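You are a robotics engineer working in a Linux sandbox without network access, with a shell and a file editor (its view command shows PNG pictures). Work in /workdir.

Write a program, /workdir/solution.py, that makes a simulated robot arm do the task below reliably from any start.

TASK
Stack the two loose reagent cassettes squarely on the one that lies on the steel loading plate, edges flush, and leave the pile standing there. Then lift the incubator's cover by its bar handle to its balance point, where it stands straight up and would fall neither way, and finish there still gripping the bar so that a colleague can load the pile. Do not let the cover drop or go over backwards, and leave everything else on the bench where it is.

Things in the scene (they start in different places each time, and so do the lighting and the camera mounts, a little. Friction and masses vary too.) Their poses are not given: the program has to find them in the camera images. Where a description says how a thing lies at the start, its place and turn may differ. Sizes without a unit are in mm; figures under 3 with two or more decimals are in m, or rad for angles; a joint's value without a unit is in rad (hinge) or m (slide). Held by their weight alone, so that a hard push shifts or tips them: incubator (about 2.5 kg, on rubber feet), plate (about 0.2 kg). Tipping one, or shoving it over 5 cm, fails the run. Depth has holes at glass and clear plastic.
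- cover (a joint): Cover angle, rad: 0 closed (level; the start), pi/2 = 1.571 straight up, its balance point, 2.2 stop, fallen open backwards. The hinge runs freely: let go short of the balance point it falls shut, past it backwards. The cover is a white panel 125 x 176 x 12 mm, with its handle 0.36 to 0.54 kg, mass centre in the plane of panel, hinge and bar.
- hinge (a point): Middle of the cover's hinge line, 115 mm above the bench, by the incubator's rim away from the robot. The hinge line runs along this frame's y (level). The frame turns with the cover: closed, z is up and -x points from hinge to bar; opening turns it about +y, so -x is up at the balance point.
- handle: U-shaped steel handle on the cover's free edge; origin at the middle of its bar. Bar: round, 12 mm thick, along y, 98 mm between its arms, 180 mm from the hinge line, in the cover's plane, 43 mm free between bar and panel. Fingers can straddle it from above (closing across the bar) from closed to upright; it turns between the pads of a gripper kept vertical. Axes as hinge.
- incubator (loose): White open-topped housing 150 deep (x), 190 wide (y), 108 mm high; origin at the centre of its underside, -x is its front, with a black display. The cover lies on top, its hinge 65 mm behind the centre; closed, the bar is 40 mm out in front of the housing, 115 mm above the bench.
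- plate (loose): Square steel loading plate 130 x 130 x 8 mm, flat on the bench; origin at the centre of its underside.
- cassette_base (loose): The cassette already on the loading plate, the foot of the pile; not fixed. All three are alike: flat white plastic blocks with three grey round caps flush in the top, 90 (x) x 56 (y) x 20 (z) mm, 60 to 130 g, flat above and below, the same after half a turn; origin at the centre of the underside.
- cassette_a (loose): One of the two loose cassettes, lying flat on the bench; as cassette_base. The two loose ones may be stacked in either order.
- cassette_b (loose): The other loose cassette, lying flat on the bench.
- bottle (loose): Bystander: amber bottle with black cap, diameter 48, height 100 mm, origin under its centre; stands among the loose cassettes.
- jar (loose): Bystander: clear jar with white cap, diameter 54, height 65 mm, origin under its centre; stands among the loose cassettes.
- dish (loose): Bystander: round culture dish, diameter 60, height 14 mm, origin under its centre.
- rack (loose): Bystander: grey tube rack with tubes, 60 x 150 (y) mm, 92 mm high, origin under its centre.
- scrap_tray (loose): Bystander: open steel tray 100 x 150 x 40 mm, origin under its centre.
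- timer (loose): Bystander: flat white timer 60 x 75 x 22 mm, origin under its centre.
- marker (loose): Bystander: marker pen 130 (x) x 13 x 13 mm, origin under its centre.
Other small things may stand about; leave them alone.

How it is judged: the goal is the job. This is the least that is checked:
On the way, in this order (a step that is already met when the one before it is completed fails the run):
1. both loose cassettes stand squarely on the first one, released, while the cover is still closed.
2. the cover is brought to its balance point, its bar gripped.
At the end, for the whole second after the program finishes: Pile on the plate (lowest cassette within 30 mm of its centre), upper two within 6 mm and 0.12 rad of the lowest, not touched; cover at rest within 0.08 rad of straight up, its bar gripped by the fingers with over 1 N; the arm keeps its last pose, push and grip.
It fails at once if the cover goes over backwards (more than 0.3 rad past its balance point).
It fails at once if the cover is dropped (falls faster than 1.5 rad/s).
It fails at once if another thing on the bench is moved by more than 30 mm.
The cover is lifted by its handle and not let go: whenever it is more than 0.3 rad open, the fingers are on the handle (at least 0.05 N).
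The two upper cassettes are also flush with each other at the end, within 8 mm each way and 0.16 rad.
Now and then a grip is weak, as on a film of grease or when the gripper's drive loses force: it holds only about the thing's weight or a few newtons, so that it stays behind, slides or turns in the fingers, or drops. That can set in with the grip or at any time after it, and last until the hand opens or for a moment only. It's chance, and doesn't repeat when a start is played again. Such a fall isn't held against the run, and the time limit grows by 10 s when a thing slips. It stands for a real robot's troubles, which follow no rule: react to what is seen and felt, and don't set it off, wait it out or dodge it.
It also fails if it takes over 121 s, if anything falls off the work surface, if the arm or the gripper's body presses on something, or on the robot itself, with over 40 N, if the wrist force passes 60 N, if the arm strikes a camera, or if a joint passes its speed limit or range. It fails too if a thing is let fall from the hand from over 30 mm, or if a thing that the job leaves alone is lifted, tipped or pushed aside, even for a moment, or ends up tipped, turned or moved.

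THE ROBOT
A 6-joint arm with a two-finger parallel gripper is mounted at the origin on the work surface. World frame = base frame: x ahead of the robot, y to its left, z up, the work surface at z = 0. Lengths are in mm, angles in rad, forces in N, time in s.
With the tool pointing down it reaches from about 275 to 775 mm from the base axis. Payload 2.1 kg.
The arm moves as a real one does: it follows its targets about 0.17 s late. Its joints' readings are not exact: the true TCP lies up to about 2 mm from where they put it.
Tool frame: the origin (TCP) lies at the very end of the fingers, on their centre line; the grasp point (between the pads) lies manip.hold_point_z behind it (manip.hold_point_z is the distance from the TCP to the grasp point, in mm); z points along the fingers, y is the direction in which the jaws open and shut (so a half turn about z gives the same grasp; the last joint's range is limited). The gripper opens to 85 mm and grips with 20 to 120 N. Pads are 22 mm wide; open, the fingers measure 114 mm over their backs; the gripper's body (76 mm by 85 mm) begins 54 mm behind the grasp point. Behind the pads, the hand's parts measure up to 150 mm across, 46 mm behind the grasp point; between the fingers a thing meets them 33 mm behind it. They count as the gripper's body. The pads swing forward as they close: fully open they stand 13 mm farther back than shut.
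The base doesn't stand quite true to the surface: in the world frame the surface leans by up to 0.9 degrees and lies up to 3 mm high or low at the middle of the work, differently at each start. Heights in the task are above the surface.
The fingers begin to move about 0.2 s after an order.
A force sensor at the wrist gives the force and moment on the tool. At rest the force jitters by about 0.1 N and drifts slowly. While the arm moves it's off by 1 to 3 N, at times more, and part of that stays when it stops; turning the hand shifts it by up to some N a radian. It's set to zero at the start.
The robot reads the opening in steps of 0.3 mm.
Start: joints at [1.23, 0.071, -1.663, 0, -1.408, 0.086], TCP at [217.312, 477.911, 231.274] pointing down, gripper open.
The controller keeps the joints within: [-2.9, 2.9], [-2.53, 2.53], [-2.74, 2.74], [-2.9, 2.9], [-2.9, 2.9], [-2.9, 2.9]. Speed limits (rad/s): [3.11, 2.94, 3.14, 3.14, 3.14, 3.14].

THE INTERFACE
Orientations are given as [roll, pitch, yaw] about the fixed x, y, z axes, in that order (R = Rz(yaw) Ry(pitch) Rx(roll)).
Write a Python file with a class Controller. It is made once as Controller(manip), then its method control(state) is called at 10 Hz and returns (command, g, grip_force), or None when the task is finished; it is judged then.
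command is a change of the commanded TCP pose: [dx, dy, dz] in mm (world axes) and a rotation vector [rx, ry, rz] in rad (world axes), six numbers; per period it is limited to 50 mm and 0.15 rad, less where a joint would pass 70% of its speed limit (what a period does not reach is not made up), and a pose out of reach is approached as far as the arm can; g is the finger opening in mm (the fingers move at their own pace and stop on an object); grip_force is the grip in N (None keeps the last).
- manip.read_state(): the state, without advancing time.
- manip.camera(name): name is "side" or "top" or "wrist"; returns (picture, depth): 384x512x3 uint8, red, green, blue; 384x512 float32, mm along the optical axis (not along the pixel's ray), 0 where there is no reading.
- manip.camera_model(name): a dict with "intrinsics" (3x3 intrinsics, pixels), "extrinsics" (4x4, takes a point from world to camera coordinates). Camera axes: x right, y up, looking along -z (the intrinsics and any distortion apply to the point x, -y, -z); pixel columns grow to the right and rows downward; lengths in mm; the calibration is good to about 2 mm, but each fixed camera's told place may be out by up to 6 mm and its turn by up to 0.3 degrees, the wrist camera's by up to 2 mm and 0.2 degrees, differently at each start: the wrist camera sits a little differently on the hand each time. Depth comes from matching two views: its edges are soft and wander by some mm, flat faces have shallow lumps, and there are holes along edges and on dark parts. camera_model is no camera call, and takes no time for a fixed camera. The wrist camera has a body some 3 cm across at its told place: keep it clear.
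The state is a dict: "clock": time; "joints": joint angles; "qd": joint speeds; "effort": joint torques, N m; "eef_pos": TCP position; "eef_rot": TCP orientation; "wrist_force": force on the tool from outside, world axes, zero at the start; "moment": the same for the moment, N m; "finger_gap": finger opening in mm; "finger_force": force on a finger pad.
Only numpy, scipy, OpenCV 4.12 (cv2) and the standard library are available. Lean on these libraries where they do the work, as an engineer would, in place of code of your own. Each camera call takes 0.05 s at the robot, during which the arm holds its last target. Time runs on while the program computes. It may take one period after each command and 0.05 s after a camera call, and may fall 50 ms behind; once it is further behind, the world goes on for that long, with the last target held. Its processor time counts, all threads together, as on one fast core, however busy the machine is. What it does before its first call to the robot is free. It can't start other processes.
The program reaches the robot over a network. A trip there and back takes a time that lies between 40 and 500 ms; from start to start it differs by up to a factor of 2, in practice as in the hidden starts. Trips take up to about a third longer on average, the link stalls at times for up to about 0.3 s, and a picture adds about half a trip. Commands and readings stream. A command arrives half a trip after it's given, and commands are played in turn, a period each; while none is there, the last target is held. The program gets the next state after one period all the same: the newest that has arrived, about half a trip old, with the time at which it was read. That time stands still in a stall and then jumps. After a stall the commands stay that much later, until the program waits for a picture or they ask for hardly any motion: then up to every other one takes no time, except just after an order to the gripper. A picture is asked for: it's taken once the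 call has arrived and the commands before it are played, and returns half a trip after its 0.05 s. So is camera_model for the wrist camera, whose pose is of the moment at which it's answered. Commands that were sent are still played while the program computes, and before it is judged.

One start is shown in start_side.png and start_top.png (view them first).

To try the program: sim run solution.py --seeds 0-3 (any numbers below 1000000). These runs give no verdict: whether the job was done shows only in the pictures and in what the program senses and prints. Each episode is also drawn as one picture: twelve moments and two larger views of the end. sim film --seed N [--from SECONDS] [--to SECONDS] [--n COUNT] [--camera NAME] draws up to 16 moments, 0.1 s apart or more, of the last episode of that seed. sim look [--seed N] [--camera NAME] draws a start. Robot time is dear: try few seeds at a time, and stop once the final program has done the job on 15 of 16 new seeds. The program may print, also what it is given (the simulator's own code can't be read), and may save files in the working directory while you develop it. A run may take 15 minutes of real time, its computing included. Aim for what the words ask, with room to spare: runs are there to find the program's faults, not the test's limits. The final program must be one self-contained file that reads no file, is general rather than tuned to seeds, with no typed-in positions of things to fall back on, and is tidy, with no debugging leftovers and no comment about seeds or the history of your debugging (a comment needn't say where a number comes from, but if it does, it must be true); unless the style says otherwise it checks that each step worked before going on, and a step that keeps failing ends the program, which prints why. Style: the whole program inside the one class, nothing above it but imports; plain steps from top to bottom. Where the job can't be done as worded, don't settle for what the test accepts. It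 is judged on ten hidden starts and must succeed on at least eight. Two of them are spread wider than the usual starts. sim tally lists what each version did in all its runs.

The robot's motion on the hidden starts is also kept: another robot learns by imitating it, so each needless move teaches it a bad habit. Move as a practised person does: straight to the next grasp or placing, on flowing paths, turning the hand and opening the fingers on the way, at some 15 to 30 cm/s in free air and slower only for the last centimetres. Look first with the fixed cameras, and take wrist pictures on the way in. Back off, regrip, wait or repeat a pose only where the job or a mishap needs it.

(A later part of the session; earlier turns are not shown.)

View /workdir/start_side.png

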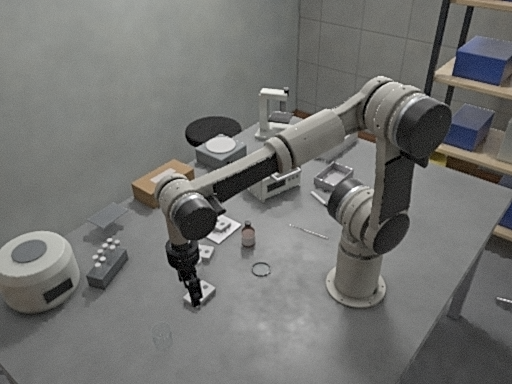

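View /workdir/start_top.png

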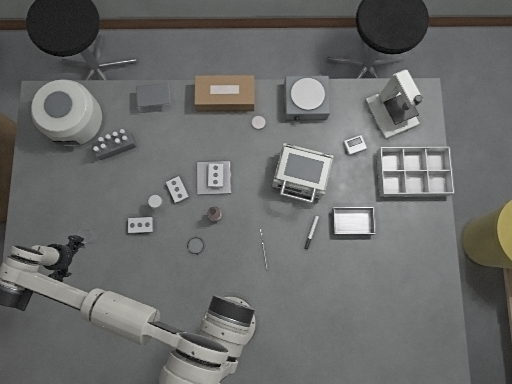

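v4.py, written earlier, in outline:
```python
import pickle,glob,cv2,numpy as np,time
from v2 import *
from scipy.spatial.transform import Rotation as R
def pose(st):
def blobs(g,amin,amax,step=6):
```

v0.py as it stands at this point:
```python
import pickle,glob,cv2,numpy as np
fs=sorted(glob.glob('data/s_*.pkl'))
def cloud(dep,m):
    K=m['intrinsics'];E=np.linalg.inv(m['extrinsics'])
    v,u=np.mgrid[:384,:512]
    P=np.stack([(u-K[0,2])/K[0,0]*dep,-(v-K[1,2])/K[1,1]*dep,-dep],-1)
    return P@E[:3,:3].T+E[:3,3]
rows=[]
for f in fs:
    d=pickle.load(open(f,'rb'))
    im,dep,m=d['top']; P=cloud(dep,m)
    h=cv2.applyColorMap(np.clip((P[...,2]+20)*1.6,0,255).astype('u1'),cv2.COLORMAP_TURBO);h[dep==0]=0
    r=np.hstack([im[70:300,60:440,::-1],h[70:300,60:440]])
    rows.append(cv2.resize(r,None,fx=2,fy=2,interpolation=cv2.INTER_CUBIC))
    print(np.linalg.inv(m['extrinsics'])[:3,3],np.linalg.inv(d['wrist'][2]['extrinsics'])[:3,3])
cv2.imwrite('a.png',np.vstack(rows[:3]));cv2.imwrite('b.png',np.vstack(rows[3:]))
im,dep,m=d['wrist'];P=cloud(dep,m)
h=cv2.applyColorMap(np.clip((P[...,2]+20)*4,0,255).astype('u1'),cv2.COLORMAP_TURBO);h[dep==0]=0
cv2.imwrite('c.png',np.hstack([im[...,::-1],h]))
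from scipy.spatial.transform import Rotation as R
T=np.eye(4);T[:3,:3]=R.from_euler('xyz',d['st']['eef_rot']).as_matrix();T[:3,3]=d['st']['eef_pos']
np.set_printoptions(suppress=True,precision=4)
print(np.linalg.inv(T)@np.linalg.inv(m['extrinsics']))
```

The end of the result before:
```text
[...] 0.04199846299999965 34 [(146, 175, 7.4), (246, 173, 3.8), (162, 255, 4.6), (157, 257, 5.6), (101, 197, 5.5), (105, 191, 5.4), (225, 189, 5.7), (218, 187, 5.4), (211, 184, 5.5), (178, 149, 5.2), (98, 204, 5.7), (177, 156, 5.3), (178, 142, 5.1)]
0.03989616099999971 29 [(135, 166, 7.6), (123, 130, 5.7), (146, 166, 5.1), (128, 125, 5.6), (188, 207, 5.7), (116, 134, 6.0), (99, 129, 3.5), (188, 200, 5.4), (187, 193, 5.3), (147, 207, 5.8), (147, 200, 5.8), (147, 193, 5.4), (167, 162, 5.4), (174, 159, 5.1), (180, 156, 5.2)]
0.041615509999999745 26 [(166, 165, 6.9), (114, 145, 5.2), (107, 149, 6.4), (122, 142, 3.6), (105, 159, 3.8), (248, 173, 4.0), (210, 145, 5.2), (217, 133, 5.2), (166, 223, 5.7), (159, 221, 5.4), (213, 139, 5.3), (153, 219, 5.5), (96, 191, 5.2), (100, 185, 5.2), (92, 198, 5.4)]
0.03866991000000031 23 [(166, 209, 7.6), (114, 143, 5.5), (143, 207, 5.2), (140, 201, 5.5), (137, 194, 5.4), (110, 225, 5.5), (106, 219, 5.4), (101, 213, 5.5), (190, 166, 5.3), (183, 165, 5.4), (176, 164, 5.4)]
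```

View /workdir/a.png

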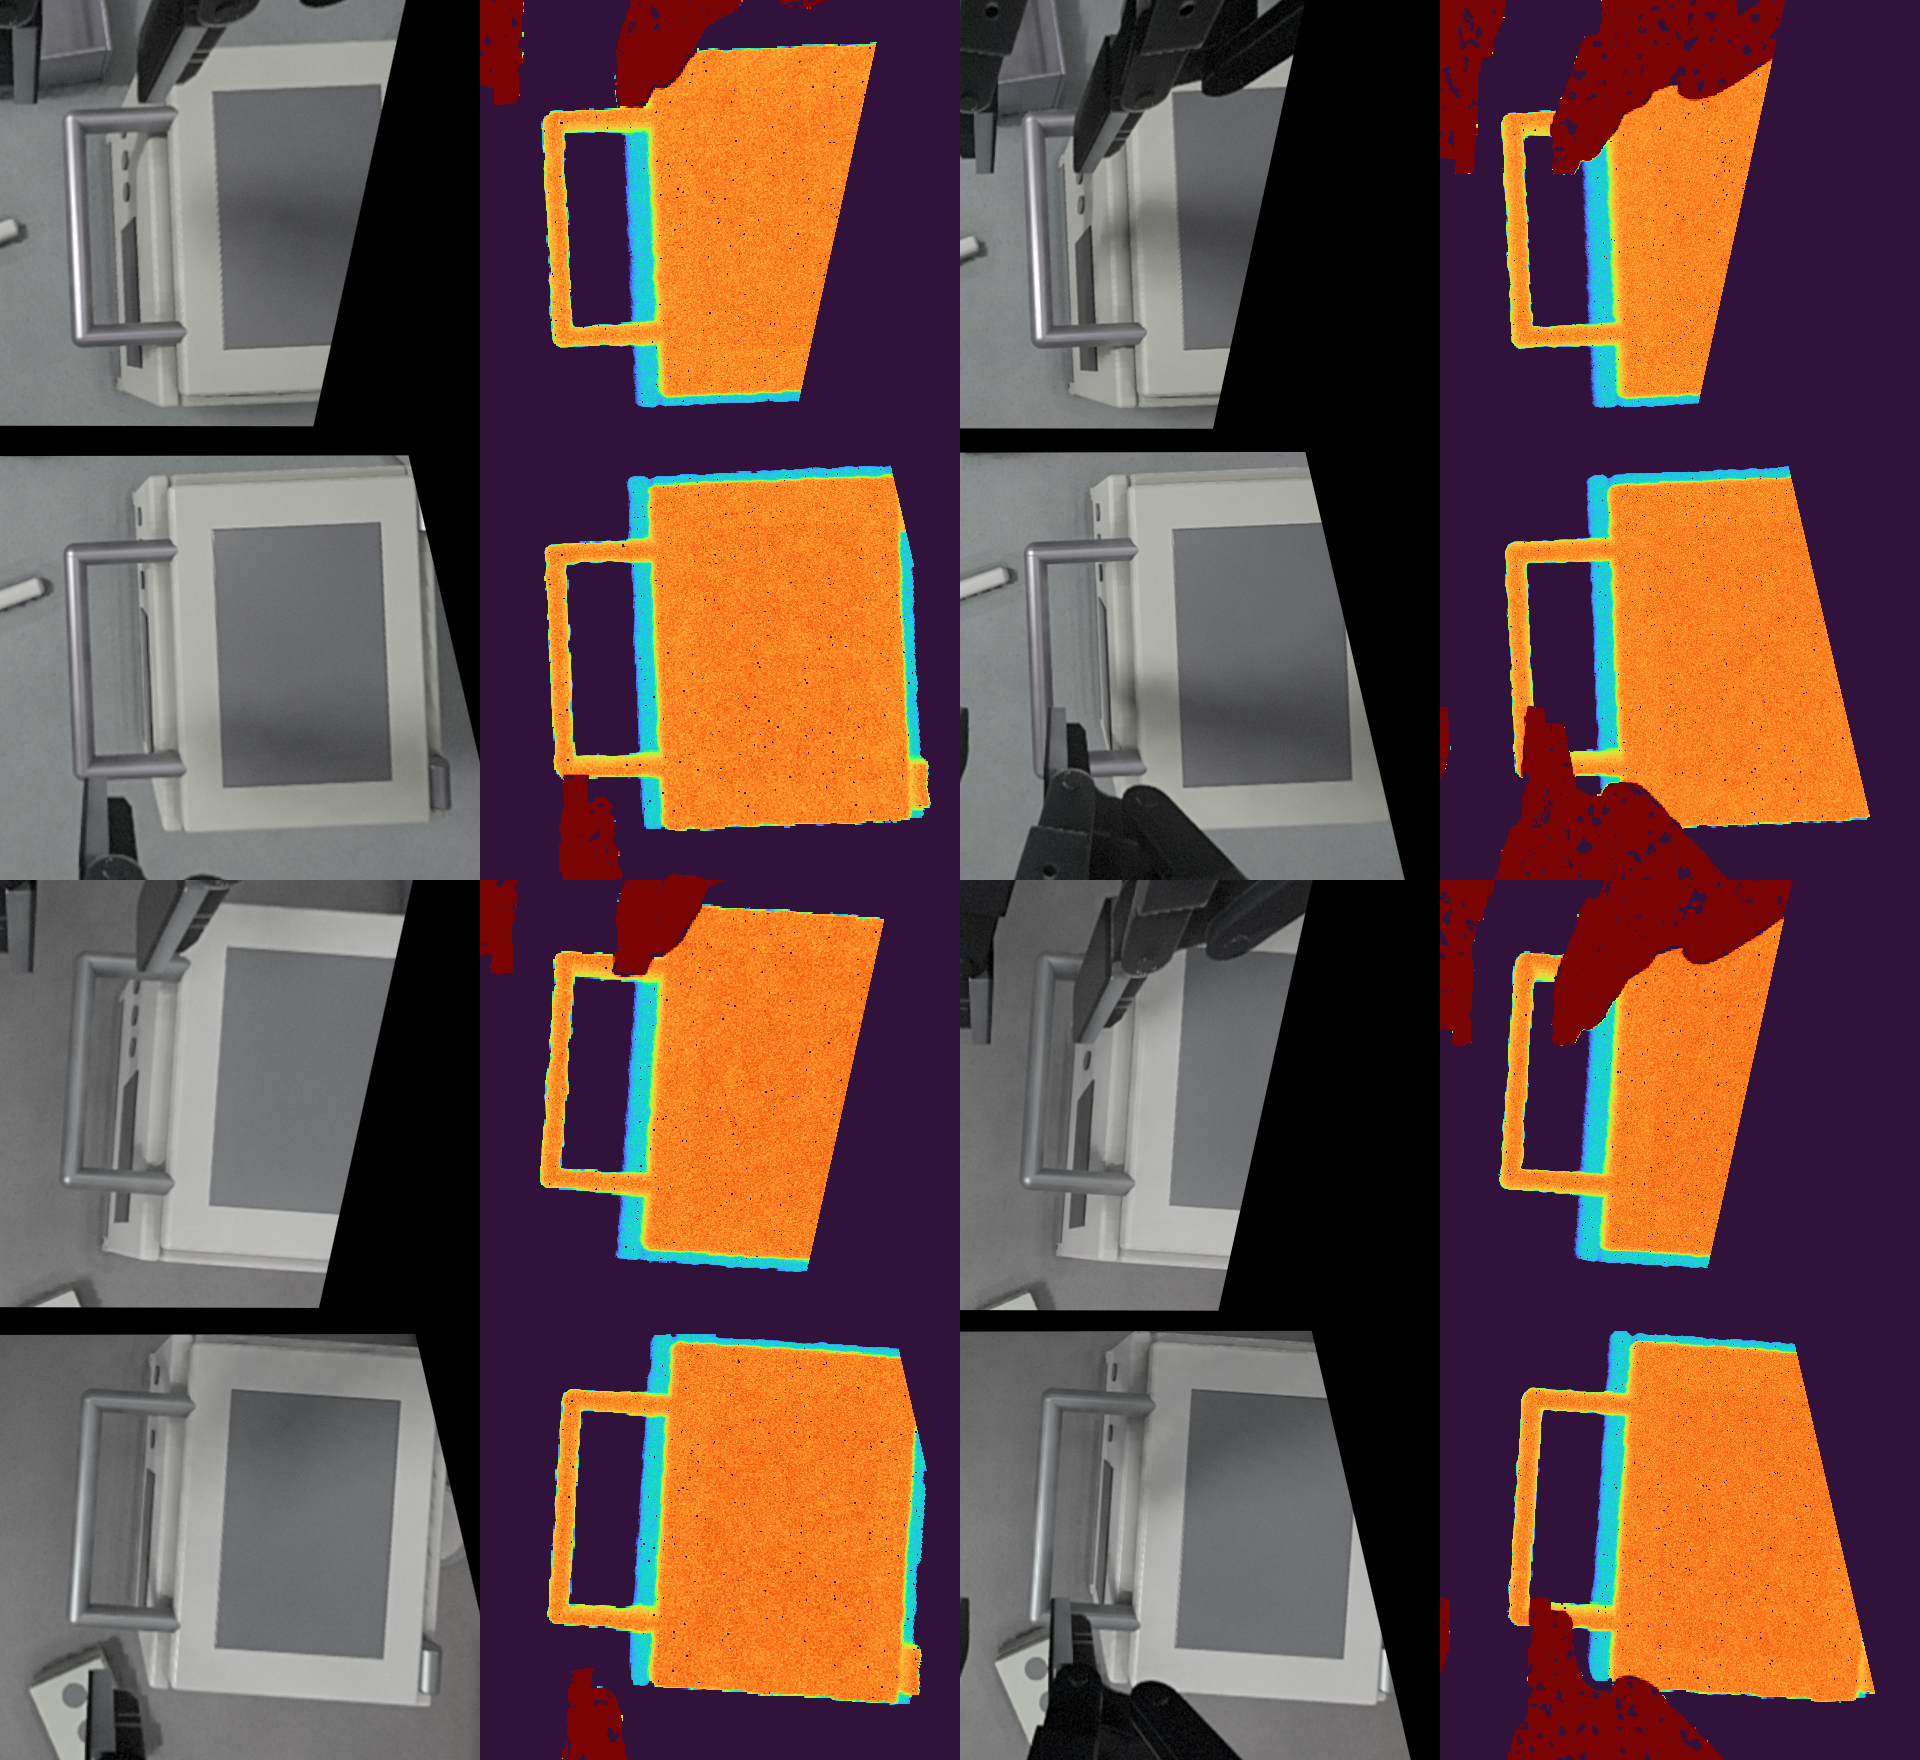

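```bash
cd /workdir; cat > v5.py <<'E'
from v4 import *
def fit(m,c,img,valid,g,tmpl,hh,region,blur):
    A,B=np.meshgrid(np.arange(-215,35,1.),np.arange(-120,121,1.))
    x,y,a=g
    e=np.array([np.cos(a),np.sin(a)]);f=np.array([-e[1],e[0]]);XY=np.array([x,y])+A[...,None]*e+B[...,None]*f
    uv=proj(m,np.dstack([XY,XY@c[:2]+c[2]+hh]))
    I=cv2.remap(img.astype('f4'),*uv,cv2.INTER_LINEAR);V=cv2.remap(valid.astype('u1'),*uv,cv2.INTER_NEAREST)&region(A,B)
    T=tmpl(A,B).astype('f4')
    cc,W=cv2.findTransformECC(cv2.GaussianBlur(T,(0,0),blur),cv2.GaussianBlur(I,(0,0),blur),np.eye(2,3,dtype='f4'),cv2.MOTION_EUCLIDEAN,(3,30,1e-5),V.astype('u1'),1)
    o=W@[215,120,1]-[215,120];p=np.array([x,y])+o[0]*e+o[1]*f
    return np.array([*p,a+np.arctan2(W[1,0],W[0,0])]),cc
box=lambda A,B,x0,x1,y:np.clip(np.minimum(np.minimum(A-x0,x1-A),y-abs(B))+.5,0,1)
shape=lambda A,B:np.maximum(box(A,B,-131,-6,88),box(A,B,-186,-100,61)-box(A,B,-174,-90,49))
for j,f in enumerate(sorted(glob.glob('data/p_*.pkl'))):
    log,pics,top,wm=pickle.load(open(f,'rb'))
    X=wm[0]['extrinsics']@pose(wm[1]);c,o,h=survey(*top)
    for i,(im,dep,a,b) in list(enumerate(pics))[4:]:
        m=dict(intrinsics=wm[0]['intrinsics'],extrinsics=X@np.linalg.inv(pose(b)));P=cloud(dep,m)
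        g=cv2.cvtColor(im,cv2.COLOR_RGB2GRAY);c=plane(P,dep>0);H=(P[...,2]-P[...,:2]@c[:2]-c[2]);ok=(dep>0)
        t=time.process_time()
        M=np.where(ok,np.clip((H-110)/6,0,1),.5);valid=cv2.erode((~ok|(H<130)).astype('u1'),np.ones((9,9)))
        G=h[1:]
        for bl in (5,1.5): G,cc=fit(m,c,M,valid,G,shape,118,lambda A,B:A<-30,bl)
        G2,c2=fit(m,c,g,valid,G,lambda A,B:1-box(A,B,-111,-26,65),121,lambda A,B:(A>-118)&(A<-40)&(abs(B)<74),1.5)
        bar=lambda G:np.r_[G[:2]-180*np.array([np.cos(G[2]),np.sin(G[2])]),G[2]*1000]
        print(bar(G),'%.3f'%cc,bar(G2)-bar(G),'%.3f'%c2,time.process_time()-t)
E
python3 v5.py
```

```text
[ 385.032 -296.242 -242.181] 0.994 [ 0.293 -2.182 13.292] 0.928 0.15883065100000016
[ 384.653 -295.983 -246.659] 0.990 [-0.177 -0.973 -1.086] 0.832 0.2524950129999999
[ 385.394 -298.629 -240.573] 0.995 [ 0.056 -0.6   17.925] 0.913 0.09932962400000012
[ 385.481 -298.57  -241.735] 0.995 [-0.451 -1.269 21.409] 0.882 0.09846647499999994
[ 511.483 -148.31    67.965] 0.994 [ 1.063 -2.968 16.829] 0.972 0.11939312199999996
[ 511.328 -148.154   65.134] 0.992 [ -3.72    4.722 -63.969] 0.788 0.1330933139999999
[ 515.009 -148.231   67.904] 0.996 [  0.285   1.633 -21.318] 0.887 0.052424953999999246
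[ 514.853 -148.161   68.658] 0.995 [ -0.731   4.246 -48.636] 0.844 0.06758648599999972
```

```bash
cd /workdir; cat > solution.py <<'E'
from itertools import permutations, product
from types import SimpleNamespace

import cv2
import numpy as np
from scipy.interpolate import BPoly
from scipy.spatial.transform import Rotation, Slerp


class Controller:
    """Stacks two cassettes on a third, then lifts the incubator's cover upright.

    The steps are generators that yield one command per control period. Poses are 4x4 matrices in
    the world frame, in mm. A cassette's frame is at the centre of its top face, x along it, z up.
    """

    PERIOD = 0.1
    SPEED, SOFT_SPEED, COVER_SPEED = 270.0, 45.0, 130.0  # mm/s
    ACCELERATION = 600.0                                 # mm/s^2
    TURN_SPEED = 1.2                                     # rad/s
    WRIST_RANGE, REACH = 2.7, 760.0
    MARGIN = 22.0                                        # room kept round the hand in transit
    GRIP = 25.0                                          # N
    TRIES = 5

    LENGTH, WIDTH, THICKNESS = 90.0, 56.0, 20.0          # cassette
    CAP_SIZE, CAP_PITCH = 18.0, 28.0
    CASSETTE_OPENING, CASSETTE_DEPTH = 72.0, 17.0        # depth: TCP below the top face
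    LOOK_HEIGHT = 70.0                                   # wrist pictures: this far above the goal
    PILE_LOOK_HEIGHT, PILE_LOOK_BACK = 60.0, 46.0        # to see the pile past the held cassette

    COVER_TOP, PANEL_MIDDLE = 121.0, 68.5                # above the bench; in front of the hinge
    BAR_RADIUS, BAR_SIZE = 180.0, 12.0                   # radius: from the hinge line
    BAR_OPENING, BAR_DEPTH = 30.0, 21.0                  # depth: TCP below the bar's axis

    class Failure(Exception):
        """A step that keeps failing; it ends the program."""

    def __init__(self, manip):
        self.manip = manip
        settings = cv2.SimpleBlobDetector_Params()
        settings.minThreshold, settings.maxThreshold, settings.thresholdStep = 25, 250, 6
        settings.minArea, settings.maxArea, settings.minDistBetweenBlobs = 8, 5000, 3
        settings.minConvexity, settings.minInertiaRatio = 0.9, 0.3
        self.cap_finder = cv2.SimpleBlobDetector_create(settings)
        self.steps = self.job()

    def control(self, state):
        self.state = state
        try:
            return next(self.steps, None)
        except self.Failure as why:
            print("Stopped:", why)
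            return None

    # ---------------------------------------------------------------- the job

    def job(self):
        self.survey()
        yield from self.build_pile()
        yield from self.open_cover()
        print("Done: the pile stands flush and the cover is held upright.")

    def survey(self):
        """Find the bench, the cassettes, the cover and the obstacles from above."""
        self.home = self.target = self.tool_pose()
        self.opening = self.state["finger_gap"]
        model = self.manip.camera_model("wrist")
        self.lens = model["intrinsics"]
        self.mount = np.linalg.inv(model["extrinsics"] @ self.home)
        self.aligned = False
        for _ in range(self.TRIES):
            view = self.fixed_view("top")
            self.find_bench(view)
            cassettes = [c for c in self.find_cassettes(view) if 10 < self.height(c[:3, 3]) < 40]
            self.hinge = self.find_cover(view)
            if len(cassettes) == 3 and self.hinge is not None:
                break
        else:
            raise self.Failure("three cassettes and the cover were not all seen from above")
        cassettes = [self.level(c[:3, 3], self.yaw(c)) for c in cassettes]
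        base = cassettes.pop(int(np.argmax([self.height(c[:3, 3]) for c in cassettes])))
        self.pile = [base]
        self.loose = sorted(cassettes, key=lambda c: self.apart(c, self.home) - self.apart(c, base))
        self.obstacles = self.find_obstacles(view)

    def build_pile(self):
        """Look at the next cassette; unless it already lies flush on the pile, put it there."""
        tries = 0
        while self.loose:
            cassette, view = yield from self.inspect(self.loose.pop(0))
            if self.is_flush(cassette, self.pile[-1], 2.0):
                self.pile.append(cassette)
                continue
            tries += 1
            if tries > 2 * self.TRIES:
                raise self.Failure("the cassettes could not be stacked flush")
            if (yield from self.pick(cassette, view)):
                cassette = yield from self.place(cassette)
            self.loose.insert(0, cassette)

    def inspect(self, guess):
        """Hover over where a cassette should be and measure it with the wrist camera."""
        for _ in range(self.TRIES):
            self.opening = self.CASSETTE_OPENING
            grasp = self.hand(self.level(guess[:3, 3], self.grasp_yaw(guess)), self.CASSETTE_DEPTH)
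            yield from self.travel(self.raised(grasp, self.LOOK_HEIGHT))
            view = yield from self.wrist_view()
            cassette = self.stray_cassette(view, guess)
            if cassette is not None:
                self.align_survey(cassette[:3, 3] - guess[:3, 3])
                return cassette, view
            print("No cassette under the hand; looking from above.")
            yield from self.travel(self.home)
            cassette = self.stray_cassette(self.fixed_view("top"), guess)
            if cassette is not None:
                guess = cassette
        raise self.Failure("a cassette is lost, or does not lie caps up")

    def pick(self, cassette, view):
        """Grip the cassette across its width. True if the fingers hold it."""
        grasp, self.opening = self.choose_grasp(cassette, view)
        yield from self.follow(self.approach(grasp), soft=8.0)
        if (yield from self.close_on(self.WIDTH)):
            return True
        print("The grip on the cassette did not hold; gripping again.")
        yield from self.release(self.CASSETTE_OPENING)
        return False

    def place(self, cassette):
        """Carry the held cassette to the pile and set it down. Returns where it should now lie."""
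        held = np.linalg.inv(self.target) @ self.turned_like(cassette, self.target)
        yaw = self.place_yaw(self.target)[1]
        for attempt in range(self.TRIES):
            hover = self.pile_hover(yaw, 12.0 * attempt)
            if not (yield from self.travel(hover, loaded=True)):
                return self.fallen(held)
            view = yield from self.wrist_view()
            if not self.holds(self.WIDTH):
                return self.fallen(held)
            seen = self.find_cassettes(view)
            in_hand = self.nearest(seen, self.target @ held, 35.0)
            below = self.nearest([c for c in seen if c is not in_hand], self.pile[-1], 45.0)
            if in_hand is not None and below is not None:
                break
        else:
            raise self.Failure("the pile and the held cassette were not both seen")
        held = np.linalg.inv(self.target) @ self.turned_like(in_hand, self.target)

        # The pads centre the cassette, so a sideways offset in the picture is the camera mount's.
        correction = self.shift(y=-held[1, 3])
        self.mount, held = correction @ self.mount, correction @ held
        below = self.target @ correction @ np.linalg.inv(self.target) @ below

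        if len(self.pile) > 1 and not self.is_flush(below, self.pile[-1], 4.5, rise=0.0):
            print("The pile has been disturbed; putting the cassette back to set it right.")
            self.pile.pop()
            self.loose.append(below)
            return cassette
        self.pile[-1] = below
        goal = self.turned_like(below, self.target) @ self.shift(z=self.THICKNESS)
        path = self.approach(goal @ np.linalg.inv(held))
        if not (yield from self.follow(path, soft=12.0, going=lambda: self.holds(self.WIDTH))):
            return self.fallen(held)
        yield from self.wait(2)
        yield from self.release(self.CASSETTE_OPENING)
        return goal

    def fallen(self, held):
        """Where to look for a cassette that has just left the fingers."""
        print("The cassette slipped from the fingers; fetching it.")
        cassette = self.last_held @ held
        position = cassette[:3, 3]
        if self.apart(cassette, self.pile[-1]) < self.LENGTH:
            top = self.height(self.pile[-1][:3, 3]) + self.THICKNESS
        else:
            top = self.THICKNESS
        return self.level(position + self.up * (top - self.height(position)), self.yaw(cassette))

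    def open_cover(self):
        """Grip the bar from above and lead it round the hinge with the hand kept vertical."""
        for _ in range(self.TRIES):
            self.opening = self.BAR_OPENING
            yaw = self.nearest_yaw(self.yaw(self.hinge) + np.pi / 2, self.bar_pose(0, 0))
            hover = self.raised(self.bar_pose(0, yaw), 100.0) @ self.shift(x=-15.0)
            yield from self.travel(hover)
            hinge = self.measure_cover((yield from self.wrist_view()))
            if hinge is None:
                print("The closed cover was not recognised; looking again.")
                continue
            self.hinge = hinge
            yield from self.follow(self.approach(self.bar_pose(0, yaw)), soft=8.0)
            if (yield from self.close_on(self.BAR_SIZE)):
                arc = np.array([self.bar_pose(a, yaw) for a in np.linspace(0, np.pi / 2, 120)])
                if (yield from self.follow(arc, self.COVER_SPEED, soft=10.0,
                                           going=lambda: self.holds(self.BAR_SIZE))):
                    yield from self.settle()
                    if self.holds(self.BAR_SIZE):
                        return
            print("The bar slipped from the fingers; gripping it again.")
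            yield from self.release(self.BAR_OPENING)
        raise self.Failure("the cover could not be lifted")

    # ---------------------------------------------------------------- choosing hand poses

    def hand(self, frame, depth):
        """The tool pointing down onto a frame, x along its x, the TCP `depth` below its origin."""
        return frame @ np.diag([1.0, -1.0, -1.0, 1.0]) @ self.shift(z=depth)

    def bar_pose(self, angle, yaw):
        """The tool on the bar when the cover is `angle` open."""
        bar = self.hinge @ self.shift(x=-self.BAR_RADIUS * np.cos(angle), z=self.BAR_RADIUS * np.sin(angle))
        across = np.copysign(np.pi / 2, np.sin(yaw - self.yaw(self.hinge)))
        return self.hand(bar @ self.spin(across), self.BAR_DEPTH)

    def pile_hover(self, yaw, extra=0.0):
        top = self.level(self.pile[-1][:3, 3], yaw)
        hover = top @ self.shift(x=-self.PILE_LOOK_BACK - extra / 2, z=self.PILE_LOOK_HEIGHT + extra)
        return self.hand(hover, self.CASSETTE_DEPTH - self.THICKNESS)

    def leg_time(self, start, goal):
        """About how long a move takes, with a penalty past the reach or the last joint's range."""
        turn = self.wrap(self.yaw(goal) - self.yaw(start))
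        wrist = self.wrap(np.arctan2(start[1, 3], start[0, 3]) - self.yaw(start))
        swing = np.arctan2(goal[1, 3], goal[0, 3]) - np.arctan2(start[1, 3], start[0, 3])
        barred = abs(wrist + swing - turn) > self.WRIST_RANGE
        beyond = max(np.hypot(*goal[:2, 3]) - self.REACH, 0.0)
        seconds = max(self.apart(start, goal) / self.SPEED, abs(turn) / self.TURN_SPEED)
        return seconds + 0.2 * abs(turn) + 100 * barred + 0.1 * beyond

    def nearest_yaw(self, yaw, goal):
        return min((yaw, yaw + np.pi), key=lambda a: self.leg_time(self.target, self.level(goal[:3, 3], a)))

    def place_yaw(self, start):
        """(cost, yaw) of the better way round to bring a cassette from `start` to the pile."""
        options = []
        for yaw in self.yaw(self.pile[-1]) + np.array([0, np.pi]):
            hover = self.pile_hover(yaw)
            detour = self.apart(start, hover) + self.PILE_LOOK_BACK - self.apart(start, self.pile[-1])
            options.append((self.leg_time(start, hover) + 2 * detour / self.SPEED, yaw))
        return min(options)

    def grasp_yaw(self, cassette):
        """The better way round to grip a cassette, counting the way on to the pile."""
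        def cost(yaw):
            grasp = self.level(cassette[:3, 3], yaw)
            return self.leg_time(self.target, grasp) + self.place_yaw(grasp)[0]
        return min(self.yaw(cassette) + np.array([0, np.pi]), key=cost)

    def choose_grasp(self, cassette, view):
        """(tool pose, opening): the middle of the cassette, or the nearest place with room."""
        points = view.points[::3, ::3][view.depth[::3, ::3] > 0]
        points = points[self.local(self.target, points)[:, 2] > 15.0]
        points = np.vstack([points, self.obstacles[self.height(self.obstacles) > 45.0]])
        inside = np.abs(self.local(cassette, points)) < (self.LENGTH / 2 + 5, self.WIDTH / 2 + 5, 40)
        points = points[~inside.all(axis=1) & (self.height(points) > 3.0)]
        frame = self.level(cassette[:3, 3], self.nearest_yaw(self.yaw(cassette), cassette))
        frame = self.turned_like(cassette, frame)
        options = []
        for along, lift, opening in product((0, 10, -10, 20, -20, 30, -30), (0, 5), (self.CASSETTE_OPENING, 65.0)):
            grasp = self.hand(frame @ self.shift(x=along), self.CASSETTE_DEPTH - lift)
            room = self.clearance(grasp[None], points, opening)[0]
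            if room > 3.0:
                return grasp, opening
            options.append((room, grasp, opening))
        return max(options, key=lambda option: option[0])[1:]

    def clearance(self, poses, points, opening, loaded=False):
        """For each tool pose, the distance from the hand's underside to the nearest point."""
        parts = [(0, 12, opening / 2 + 15, 4),           # x centre, half x, half y, height over the TCP
                 (0, 19, opening / 2 + 28, 35),          # finger links
                 (0, 20, 64 + 0.13 * opening, 55),       # knuckles
                 (0, 38, 43, 70),                        # body
                 (82, 22, 40, 120)]                      # camera
        if loaded:
            parts.append((0, self.LENGTH / 2, self.WIDTH / 2, self.CASSETTE_DEPTH - self.THICKNESS))
        centre, half_x, half_y, height = np.array(parts).T[:, :, None]
        rooms = []
        for pose in poses:
            x, y, z = self.local(pose, points[np.abs(points[:, :2] - pose[:2, 3]).max(axis=1) < 150]).T
            gaps = np.maximum([np.abs(x - centre) - half_x, np.abs(y) - half_y, z + height], 0)
            rooms.append(np.linalg.norm(gaps, axis=0).min(initial=100.0))
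        return np.array(rooms)

    # ---------------------------------------------------------------- moving

    def travel(self, goal, loaded=False):
        """Go to `goal` over the lowest arch that clears everything. False if the load is lost."""
        start = self.target
        if self.apart(start, goal) < 20 and not loaded:
            return (yield from self.follow(self.curve([start[:3, 3], goal[:3, 3]], goal)))
        points = np.vstack([self.obstacles] + [self.outline(c) for c in self.pile + self.loose])
        opening = self.WIDTH if loaded else max(self.opening, self.state["finger_gap"])
        lowest = max(goal[2, 3], start[2, 3] + 50) if loaded else (start[2, 3] + goal[2, 3]) / 2
        for top, corner in product(lowest + np.arange(0, 260, 20), (1, 2)):
            knots = [[*p[:2, 3], max(top, p[2, 3])] for p in (start, goal) for _ in range(corner)]
            path = self.curve([start[:3, 3], *knots, goal[:3, 3]], goal)
            room = self.clearance(path[::4], points, opening, loaded)
            needed = [room[end] - 2 + 0.4 * np.linalg.norm(path[::4, :2, 3] - path[end, :2, 3], axis=1)
                      for end in (0, -1)]
            if np.all(room >= np.minimum(np.minimum(*needed), self.MARGIN)):
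                break
        return (yield from self.follow(path, going=lambda: not loaded or self.holds(self.WIDTH)))

    def approach(self, goal):
        """A path that lines up with `goal` early and arrives along the fingers."""
        start, end = self.target[:3, 3], goal[:3, 3]
        back = -goal[:3, 2] * np.clip((end - start) @ goal[:3, 2], 30.0, None)
        return self.curve([start, end + 0.8 * back, end + 0.6 * back, end + 0.3 * back, end], goal, turn=(0, 0.6))

    def curve(self, knots, goal, turn=(0.05, 0.95)):
        """Poses along a Bezier curve; the hand turns to `goal` between the fractions in `turn`."""
        t = np.linspace(0, 1, 121)
        share = np.clip((t - turn[0]) / (turn[1] - turn[0]), 0, 1)
        turning = Slerp([0, 1], Rotation.from_matrix([self.target[:3, :3], goal[:3, :3]]))
        poses = np.tile(np.eye(4), (len(t), 1, 1))
        poses[:, :3, :3] = turning(share ** 2 * (3 - 2 * share)).as_matrix()
        poses[:, :3, 3] = BPoly(np.array(knots, float)[:, None], [0, 1])(t)
        return poses

    def follow(self, path, speed=SPEED, soft=0.0, going=lambda: True):
        """Run along a path, slowly over the last `soft` mm. Brakes, and is False, if `going` fails."""
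        rotations = Rotation.from_matrix(path[:, :3, :3])
        turns = (rotations[1:] * rotations[:-1].inv()).magnitude()
        lengths = np.linalg.norm(np.diff(path[:, :3, 3], axis=0), axis=1)
        lengths = np.maximum(lengths, turns * speed / self.TURN_SPEED) + 1e-6
        done = np.cumsum(lengths) - lengths / 2
        left = lengths.sum() - done
        speeds = np.minimum(np.sqrt(2 * self.ACCELERATION * np.minimum(done, left)), speed)
        if soft:
            braking = 2 * self.ACCELERATION * np.maximum(left - soft, 0)
            speeds = np.minimum(speeds, np.sqrt(self.SOFT_SPEED ** 2 + braking))
        times = np.r_[0, np.cumsum(lengths / speeds)]
        turning = Slerp(times, rotations)

        def pose_at(time):
            time = min(time, times[-1])
            return self.pose(turning(time).as_matrix(), [np.interp(time, times, p) for p in path[:, :3, 3].T])

        ticks = np.linspace(0, times[-1], int(times[-1] / self.PERIOD) + 2)
        for now, then in zip(ticks, ticks[1:]):
            if not going():
                for share in (0.6, 0.9):
                    yield self.command(pose_at(now + share * (then - now)))
                return False
            yield self.command(pose_at(then))
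        return True

    def command(self, pose):
        move = pose[:3, 3] - self.target[:3, 3]
        turn = Rotation.from_matrix(pose[:3, :3] @ self.target[:3, :3].T).as_rotvec()
        self.target = pose
        return np.r_[move, turn], self.opening, self.GRIP

    def wait(self, periods):
        for _ in range(periods):
            yield self.command(self.target)

    def settle(self):
        """Wait until the readings show that the arm has arrived."""
        for _ in range(15):
            if np.linalg.norm(self.state["eef_pos"] - self.target[:3, 3]) < 3.0:
                return
            yield from self.wait(1)

    def close_on(self, width):
        """Shut the fingers. True once they press on something of the right width."""
        self.opening = 0.0
        for _ in range(20):
            yield from self.wait(1)
            if self.holds(width) and self.state["finger_force"] > 0.4 * self.GRIP:
                return True
            if self.state["finger_gap"] < width - 5:
                break
        return False

    def holds(self, width):
        if abs(self.state["finger_gap"] - width) > 4.0:
            return False
        self.last_held = self.tool_pose()
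        return True

    def release(self, opening):
        """Open the fingers; commands play in turn, so they are free before the next move starts."""
        self.opening = opening
        yield from self.wait(3)

    # ---------------------------------------------------------------- seeing

    def fixed_view(self, name):
        model = self.manip.camera_model(name)
        return self.view(*self.manip.camera(name), model["intrinsics"], np.linalg.inv(model["extrinsics"]))

    def wrist_view(self):
        """Let the arm's lag run out, take a picture, and go on from the pose that is read."""
        yield from self.wait(3)
        picture, depth = self.manip.camera("wrist")
        self.state = self.manip.read_state()
        self.target = self.tool_pose()
        return self.view(cv2.GaussianBlur(picture, (0, 0), 1.0), depth, self.lens, self.target @ self.mount)

    def view(self, picture, depth, lens, camera):
        """A picture with its world points; `rays` maps (column, row, 1) to a ray of unit depth."""
        rays = camera[:3, :3] @ np.diag([1.0, -1.0, -1.0]) @ np.linalg.inv(lens)
        rows, columns = np.indices(depth.shape)
        points = np.dstack([columns * depth, rows * depth, depth]) @ rays.T + camera[:3, 3]
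        return SimpleNamespace(grey=cv2.cvtColor(picture, cv2.COLOR_RGB2GRAY), depth=depth, points=points,
                               rays=rays, eye=camera[:3, 3], focal=lens[0, 0])

    def project(self, view, points):
        """Columns, rows and depths of world points in a view."""
        seen = (points - view.eye) @ np.linalg.inv(view.rays).T
        return (np.float32(seen[..., 0] / seen[..., 2]), np.float32(seen[..., 1] / seen[..., 2]), seen[..., 2])

    def find_bench(self, view):
        points = view.points[::3, ::3].reshape(-1, 3)
        near = (np.abs(points[:, 2]) < 25) & (np.hypot(points[:, 0], points[:, 1]) < 850)
        self.bench, self.up = self.fit_plane(points[near], (10, 6, 4, 4))

    def find_obstacles(self, view):
        """Tops of all things but the cassettes. Large holes in the depth count as glassware."""
        heights = cv2.medianBlur(np.float32(np.where(view.depth > 0, self.height(view.points), 0)), 3)
        solid = view.points[(view.depth > 0) & (heights > 12)]
        rows, columns = np.nonzero(cv2.erode(np.uint8(view.depth == 0), np.ones((5, 5))))
        rays = np.c_[columns, rows, np.ones(len(rows))] @ view.rays.T
        glass = view.eye + rays * ((75 - self.height(view.eye)) / (rays @ self.up))[:, None]
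        for cassette in self.pile + self.loose:
            inside = np.abs(self.local(cassette, solid)) < (self.LENGTH / 2 + 10, self.WIDTH / 2 + 10, 15)
            solid = solid[~inside.all(axis=1)]
        points = np.vstack([solid, glass])
        from_robot = np.linalg.norm(points[:, :2], axis=1) < 150
        from_robot |= (self.height(points) > 170) & (points[:, 0] < self.home[0, 3] + 150)
        points = points[~from_robot]
        points = points[np.argsort(-points[:, 2])]
        return points[np.unique(np.round(points[:, :2] / 6) @ (1000, 1), return_index=True)[1]]

    def align_survey(self, offset):
        """The first close look shows how far the top camera is out; move its findings by that."""
        if not self.aligned and np.linalg.norm(offset) < 25:
            for pose in self.pile + self.loose + [self.hinge]:
                pose[:3, 3] += offset
            self.obstacles += offset
            self.bench = self.bench + offset
        self.aligned = True

    def find_caps(self, view):
        """World positions of dark round spots of a cap's size that lie whole on a flat face."""
        caps = []
        for spot in self.cap_finder.detect(view.grey):
            disc = np.zeros(view.depth.shape, np.uint8)
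            cv2.circle(disc, (round(spot.pt[0]), round(spot.pt[1])), round(0.65 * spot.size), 1, -1)
            depths = view.depth[(disc > 0) & (view.depth > 0)]
            if len(depths) < 10:
                continue
            depth = np.median(depths)
            whole = np.percentile(depths, 1) > depth - 20
            if whole and abs(spot.size * depth / view.focal - self.CAP_SIZE) < 3 + 0.0015 * depth:
                caps.append(view.eye + view.rays @ (*spot.pt, 1) * depth)
        return np.array(caps).reshape(-1, 3)

    def find_cassettes(self, view):
        """Poses of the cassettes of which at least two neighbouring caps are seen."""
        caps = self.find_caps(view)
        points = view.points[view.depth > 0]
        grid = np.dstack(np.meshgrid(np.linspace(-41, 41, 21), np.linspace(-22, 22, 9), [0.0])).reshape(9, 21, 3)
        scored = []
        for middle, end in permutations(caps, 2):
            noise = 1.5 + 0.002 * np.linalg.norm(middle - view.eye)
            if abs(np.linalg.norm(end - middle) - self.CAP_PITCH) > noise:
                continue
            near = points[np.abs(points[:, 0] - middle[0]) < 50]
            near = near[np.linalg.norm(near - middle, axis=1) < 50]
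            centre, normal = self.fit_plane(near[np.linalg.norm(near - (middle + end) / 2, axis=1) < 22], [noise] * 2)
            cassette = self.frame(middle, end - middle, normal)
            face = (np.abs(self.local(cassette, near)) < (40, 22, noise + 1)).all(axis=1)
            centre, normal = self.fit_plane(near[face], [noise])

            # The caps' rays, cut with the face, give the place and the direction.
            slots = self.local(cassette, caps) / self.CAP_PITCH
            own = np.linalg.norm(slots - np.clip(np.round(slots), -1, 1) * (1, 0, 0), axis=1) < 0.25
            rays = caps[own] - view.eye
            spots = view.eye + rays * ((centre - view.eye) @ normal / (rays @ normal))[:, None]
            direction, origin = np.polyfit(np.round(slots[own, 0]), spots, 1)
            cassette = self.frame(origin, direction, normal)

            # With an end cap taken for the middle one, the camera sees past part of the face.
            columns, rows, depths = self.project(view, grid @ cassette[:3, :3].T + origin)
            read = cv2.remap(view.depth, columns, rows, cv2.INTER_NEAREST)
            solid, empty = np.mean(np.abs(read - depths) < 2 * noise), np.mean(read > depths + 10)
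            if solid > 0.4 and empty < 0.1:
                scored.append((solid - 3 * empty + own.sum(), cassette))
        cassettes = []
        for _, cassette in sorted(scored, key=lambda item: -item[0]):
            if not any((np.abs(self.local(c, cassette[:3, 3])) < (60, 30, 10)).all() for c in cassettes):
                cassettes.append(cassette)
        return cassettes

    def stray_cassette(self, view, guess):
        """The cassette nearest to `guess` that is neither in the pile nor waiting its turn."""
        def accounted_for(cassette):
            return any(self.apart(c, cassette) < 30 and abs(c[2, 3] - cassette[2, 3]) < 10
                       for c in self.pile + self.loose)
        return self.nearest([c for c in self.find_cassettes(view) if not accounted_for(c)], guess, np.inf)

    def is_flush(self, upper, lower, tolerance, rise=THICKNESS):
        offset = np.linalg.inv(lower) @ self.turned_like(upper, lower)
        return (np.abs(offset[:2, 3]).max() < tolerance and abs(offset[2, 3] - rise) < 4
                and Rotation.from_matrix(offset[:3, :3]).magnitude() < 0.02 * tolerance)

    def find_cover(self, view):
        """The hinge's frame, roughly, from the flat patch that has the panel's height and size."""
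        patch = np.uint8(np.abs(self.height(view.points) - self.COVER_TOP - 2) < 12)
        patch = cv2.morphologyEx(cv2.medianBlur(patch, 3), cv2.MORPH_OPEN, np.ones((7, 7)))
        count, labels = cv2.connectedComponents(patch)
        for label in range(1, count):
            points = view.points[(labels == label) & (np.abs(self.height(view.points) - self.COVER_TOP) < 15)]
            centre, sides, degrees = cv2.minAreaRect(np.float32(points[:, :2]))
            if abs(min(sides) - 132) < 25 and abs(max(sides) - 180) < 25:
                yaw = np.radians(degrees) + np.pi / 2 * (sides[0] > sides[1])
                yaw += np.pi * (np.dot(centre, (np.cos(yaw), np.sin(yaw))) < 0)
                panel = self.level([*centre, np.median(points[:, 2])], yaw)
                return panel @ self.shift(x=self.PANEL_MIDDLE, z=-self.BAR_SIZE / 2)
        return None

    def measure_cover(self, view):
        """The hinge's frame, exactly: the outline of panel and handle fitted to the wrist depth."""
        x, y, z = np.moveaxis(self.local(self.hinge, view.points), -1, 0)
        panel = (np.abs(x + 75) < 35) & (np.abs(y) < 65) & (np.abs(z - 6) < 12)
        if panel.sum() < 1000:
            return None
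        centre, normal = self.fit_plane(view.points[panel], (3, 2))
        origin = self.hinge[:3, 3] + normal * ((centre - self.hinge[:3, 3]) @ normal - self.BAR_SIZE / 2)
        hinge = self.frame(origin, self.hinge[:3, 0], normal)

        z = self.local(hinge, view.points)[..., 2]
        solid = np.float32(np.where(view.depth > 0, np.clip((z + 5) / 6, 0, 1), 0.5))
        unhidden = cv2.erode(np.uint8((view.depth == 0) | (z < 15)), np.ones((9, 9)))
        x, y = np.meshgrid(np.arange(-215.0, -35.0), np.arange(-115.0, 116.0))
        columns, rows, _ = self.project(view, np.dstack([x, y, np.full_like(x, 3)]) @ hinge[:3, :3].T + origin)
        solid = cv2.remap(solid, columns, rows, cv2.INTER_LINEAR)
        unhidden = cv2.remap(unhidden, columns, rows, cv2.INTER_NEAREST)

        def slab(front, half_width):
            return np.clip(np.minimum(x - front, half_width - np.abs(y)) + 0.5, 0, 1)

        outline = np.float32(np.maximum(slab(-131, 88), slab(-186, 60) - slab(-174, 49)))
        warp = np.eye(2, 3, dtype=np.float32)
        try:
            for blur in (6.0, 1.5):
                match, warp = cv2.findTransformECC(
                    cv2.GaussianBlur(outline, (0, 0), blur), cv2.GaussianBlur(solid, (0, 0), blur), warp,
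                    cv2.MOTION_EUCLIDEAN, (cv2.TERM_CRITERIA_COUNT | cv2.TERM_CRITERIA_EPS, 30, 1e-5), unhidden, 1)
        except cv2.error:
            return None
        corner = np.array([x[0, 0], y[0, 0]])
        moved = warp @ (*-corner, 1) + corner
        return hinge @ self.shift(*moved) @ self.spin(np.arctan2(warp[1, 0], warp[0, 0])) if match > 0.95 else None

    # ---------------------------------------------------------------- geometry

    def tool_pose(self):
        return self.pose(Rotation.from_euler("xyz", self.state["eef_rot"]).as_matrix(), self.state["eef_pos"])

    def height(self, points):
        return (points - self.bench) @ self.up

    def level(self, position, yaw):
        """A frame parallel to the bench."""
        return self.frame(position, np.array([np.cos(yaw), np.sin(yaw), 0]), self.up)

    def raised(self, pose, height):
        return self.shift(*self.up * height) @ pose

    def outline(self, cassette):
        """Points on a cassette's top face."""
        points = product(np.linspace(-0.5, 0.5, 7) * self.LENGTH, np.linspace(-0.5, 0.5, 5) * self.WIDTH, [0])
        return np.array(list(points)) @ cassette[:3, :3].T + cassette[:3, 3]

    def turned_like(self, cassette, other):
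        """The same cassette, its frame given a half turn if that brings x nearer to `other`'s."""
        return cassette @ self.spin(np.pi * (cassette[:3, 0] @ other[:3, 0] < 0))

    def frame(self, origin, direction, normal):
        y = np.cross(normal, direction)
        y /= np.linalg.norm(y)
        return self.pose(np.column_stack([np.cross(y, normal), y, normal]), origin)

    def shift(self, x=0.0, y=0.0, z=0.0):
        return self.pose(np.eye(3), (x, y, z))

    def spin(self, angle):
        return self.pose(Rotation.from_euler("z", angle).as_matrix(), (0, 0, 0))

    @staticmethod
    def pose(rotation, position):
        pose = np.eye(4)
        pose[:3, :3], pose[:3, 3] = rotation, position
        return pose

    @staticmethod
    def fit_plane(points, tolerances):
        """(point, upward normal) of a plane, refitted to the points within each tolerance in turn."""
        inliers = points
        for tolerance in (*tolerances, np.inf):
            centre = inliers.mean(axis=0)
            normal = np.linalg.eigh((inliers - centre).T @ (inliers - centre))[1][:, 0]
            inliers = points[np.abs((points - centre) @ normal) < tolerance]
        return centre, normal * np.sign(normal[2])

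    @staticmethod
    def nearest(poses, goal, limit):
        distances = [np.linalg.norm(pose[:3, 3] - goal[:3, 3]) for pose in poses]
        return poses[int(np.argmin(distances))] if poses and min(distances) < limit else None

    @staticmethod
    def local(frame, points):
        return (points - frame[:3, 3]) @ frame[:3, :3]

    @staticmethod
    def apart(first, second):
        """Horizontal distance between two poses."""
        return np.linalg.norm(first[:2, 3] - second[:2, 3])

    @staticmethod
    def yaw(pose):
        return np.arctan2(pose[1, 0], pose[0, 0])

    @staticmethod
    def wrap(angle):
        return (angle + np.pi) % (2 * np.pi) - np.pi
E
cat > off.py <<'E'
import pickle,glob,numpy as np,time,cv2
from solution import Controller
np.set_printoptions(suppress=True,precision=3,linewidth=160)
class M:
    def __init__(s,d): s.d=d
    def camera(s,n): return s.d[n][:2]
    def camera_model(s,n): return s.d[n][2]
def show(c,p): return np.r_[p[:3,3],c.height(p[:3,3]),c.yaw(p),p[:2,2]]
if __name__=='__main__':
  for f in sorted(glob.glob('data/s_*.pkl')):
    d=pickle.load(open(f,'rb'));c=Controller(M(d));c.state=d['st'];t=time.process_time();c.survey();print('t',time.process_time()-t,len(c.obstacles))
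    for p in c.pile+c.loose+[c.hinge]:print(show(c,p))
    print('side',[show(c,p)[:5] for p in c.find_cassettes(c.fixed_view('side'))])
  for f in sorted(glob.glob('data/p_*.pkl')):
    log,pics,top,wm=pickle.load(open(f,'rb'));c=Controller(M(dict(top=top,wrist=(0,0,wm[0]))));c.state=wm[1];c.survey();print(show(c,c.hinge))
    for i,(im,dep,a,b) in enumerate(pics):
        c.state=b;t=time.process_time();v=c.view(cv2.GaussianBlur(im,(0,0),1),dep,c.lens,c.tool_pose()@c.mount)
        r=c.find_cassettes(v) if i<4 else [c.measure_cover(v)@c.shift(x=-180)]
        print('%.3f'%(time.process_time()-t),*[show(c,p) for p in r])
E
export OMP_NUM_THREADS=1 OPENBLAS_NUM_THREADS=1; python3 off.py
```

```text
t 0.13729454200000002 6655
[585.683 119.783  29.836  28.367  -0.496  -0.004  -0.011]
[484.572 255.683  23.028  20.385   0.815  -0.004  -0.011]
[475.889  10.054  19.519  19.692   2.239  -0.004  -0.011]
[ 604.638 -364.144  109.927  113.87    -0.531   -0.004   -0.011]
side [array([478.085,  11.385,  21.566,  21.716,  -0.9  ])]
Traceback (most recent call last):
  File "/workdir/off.py", line 11, in <module>
    d=pickle.load(open(f,'rb'));c=Controller(M(d));c.state=d['st'];t=time.process_time();c.survey();print('t',time.process_time()-t,len(c.obstacles))
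                                                                                         ~~~~~~~~^^
  File "/workdir/solution.py", line 80, in survey
    raise self.Failure("three cassettes and the cover were not all seen from above")
solution.Controller.Failure: three cassettes and the cover were not all seen from above
```

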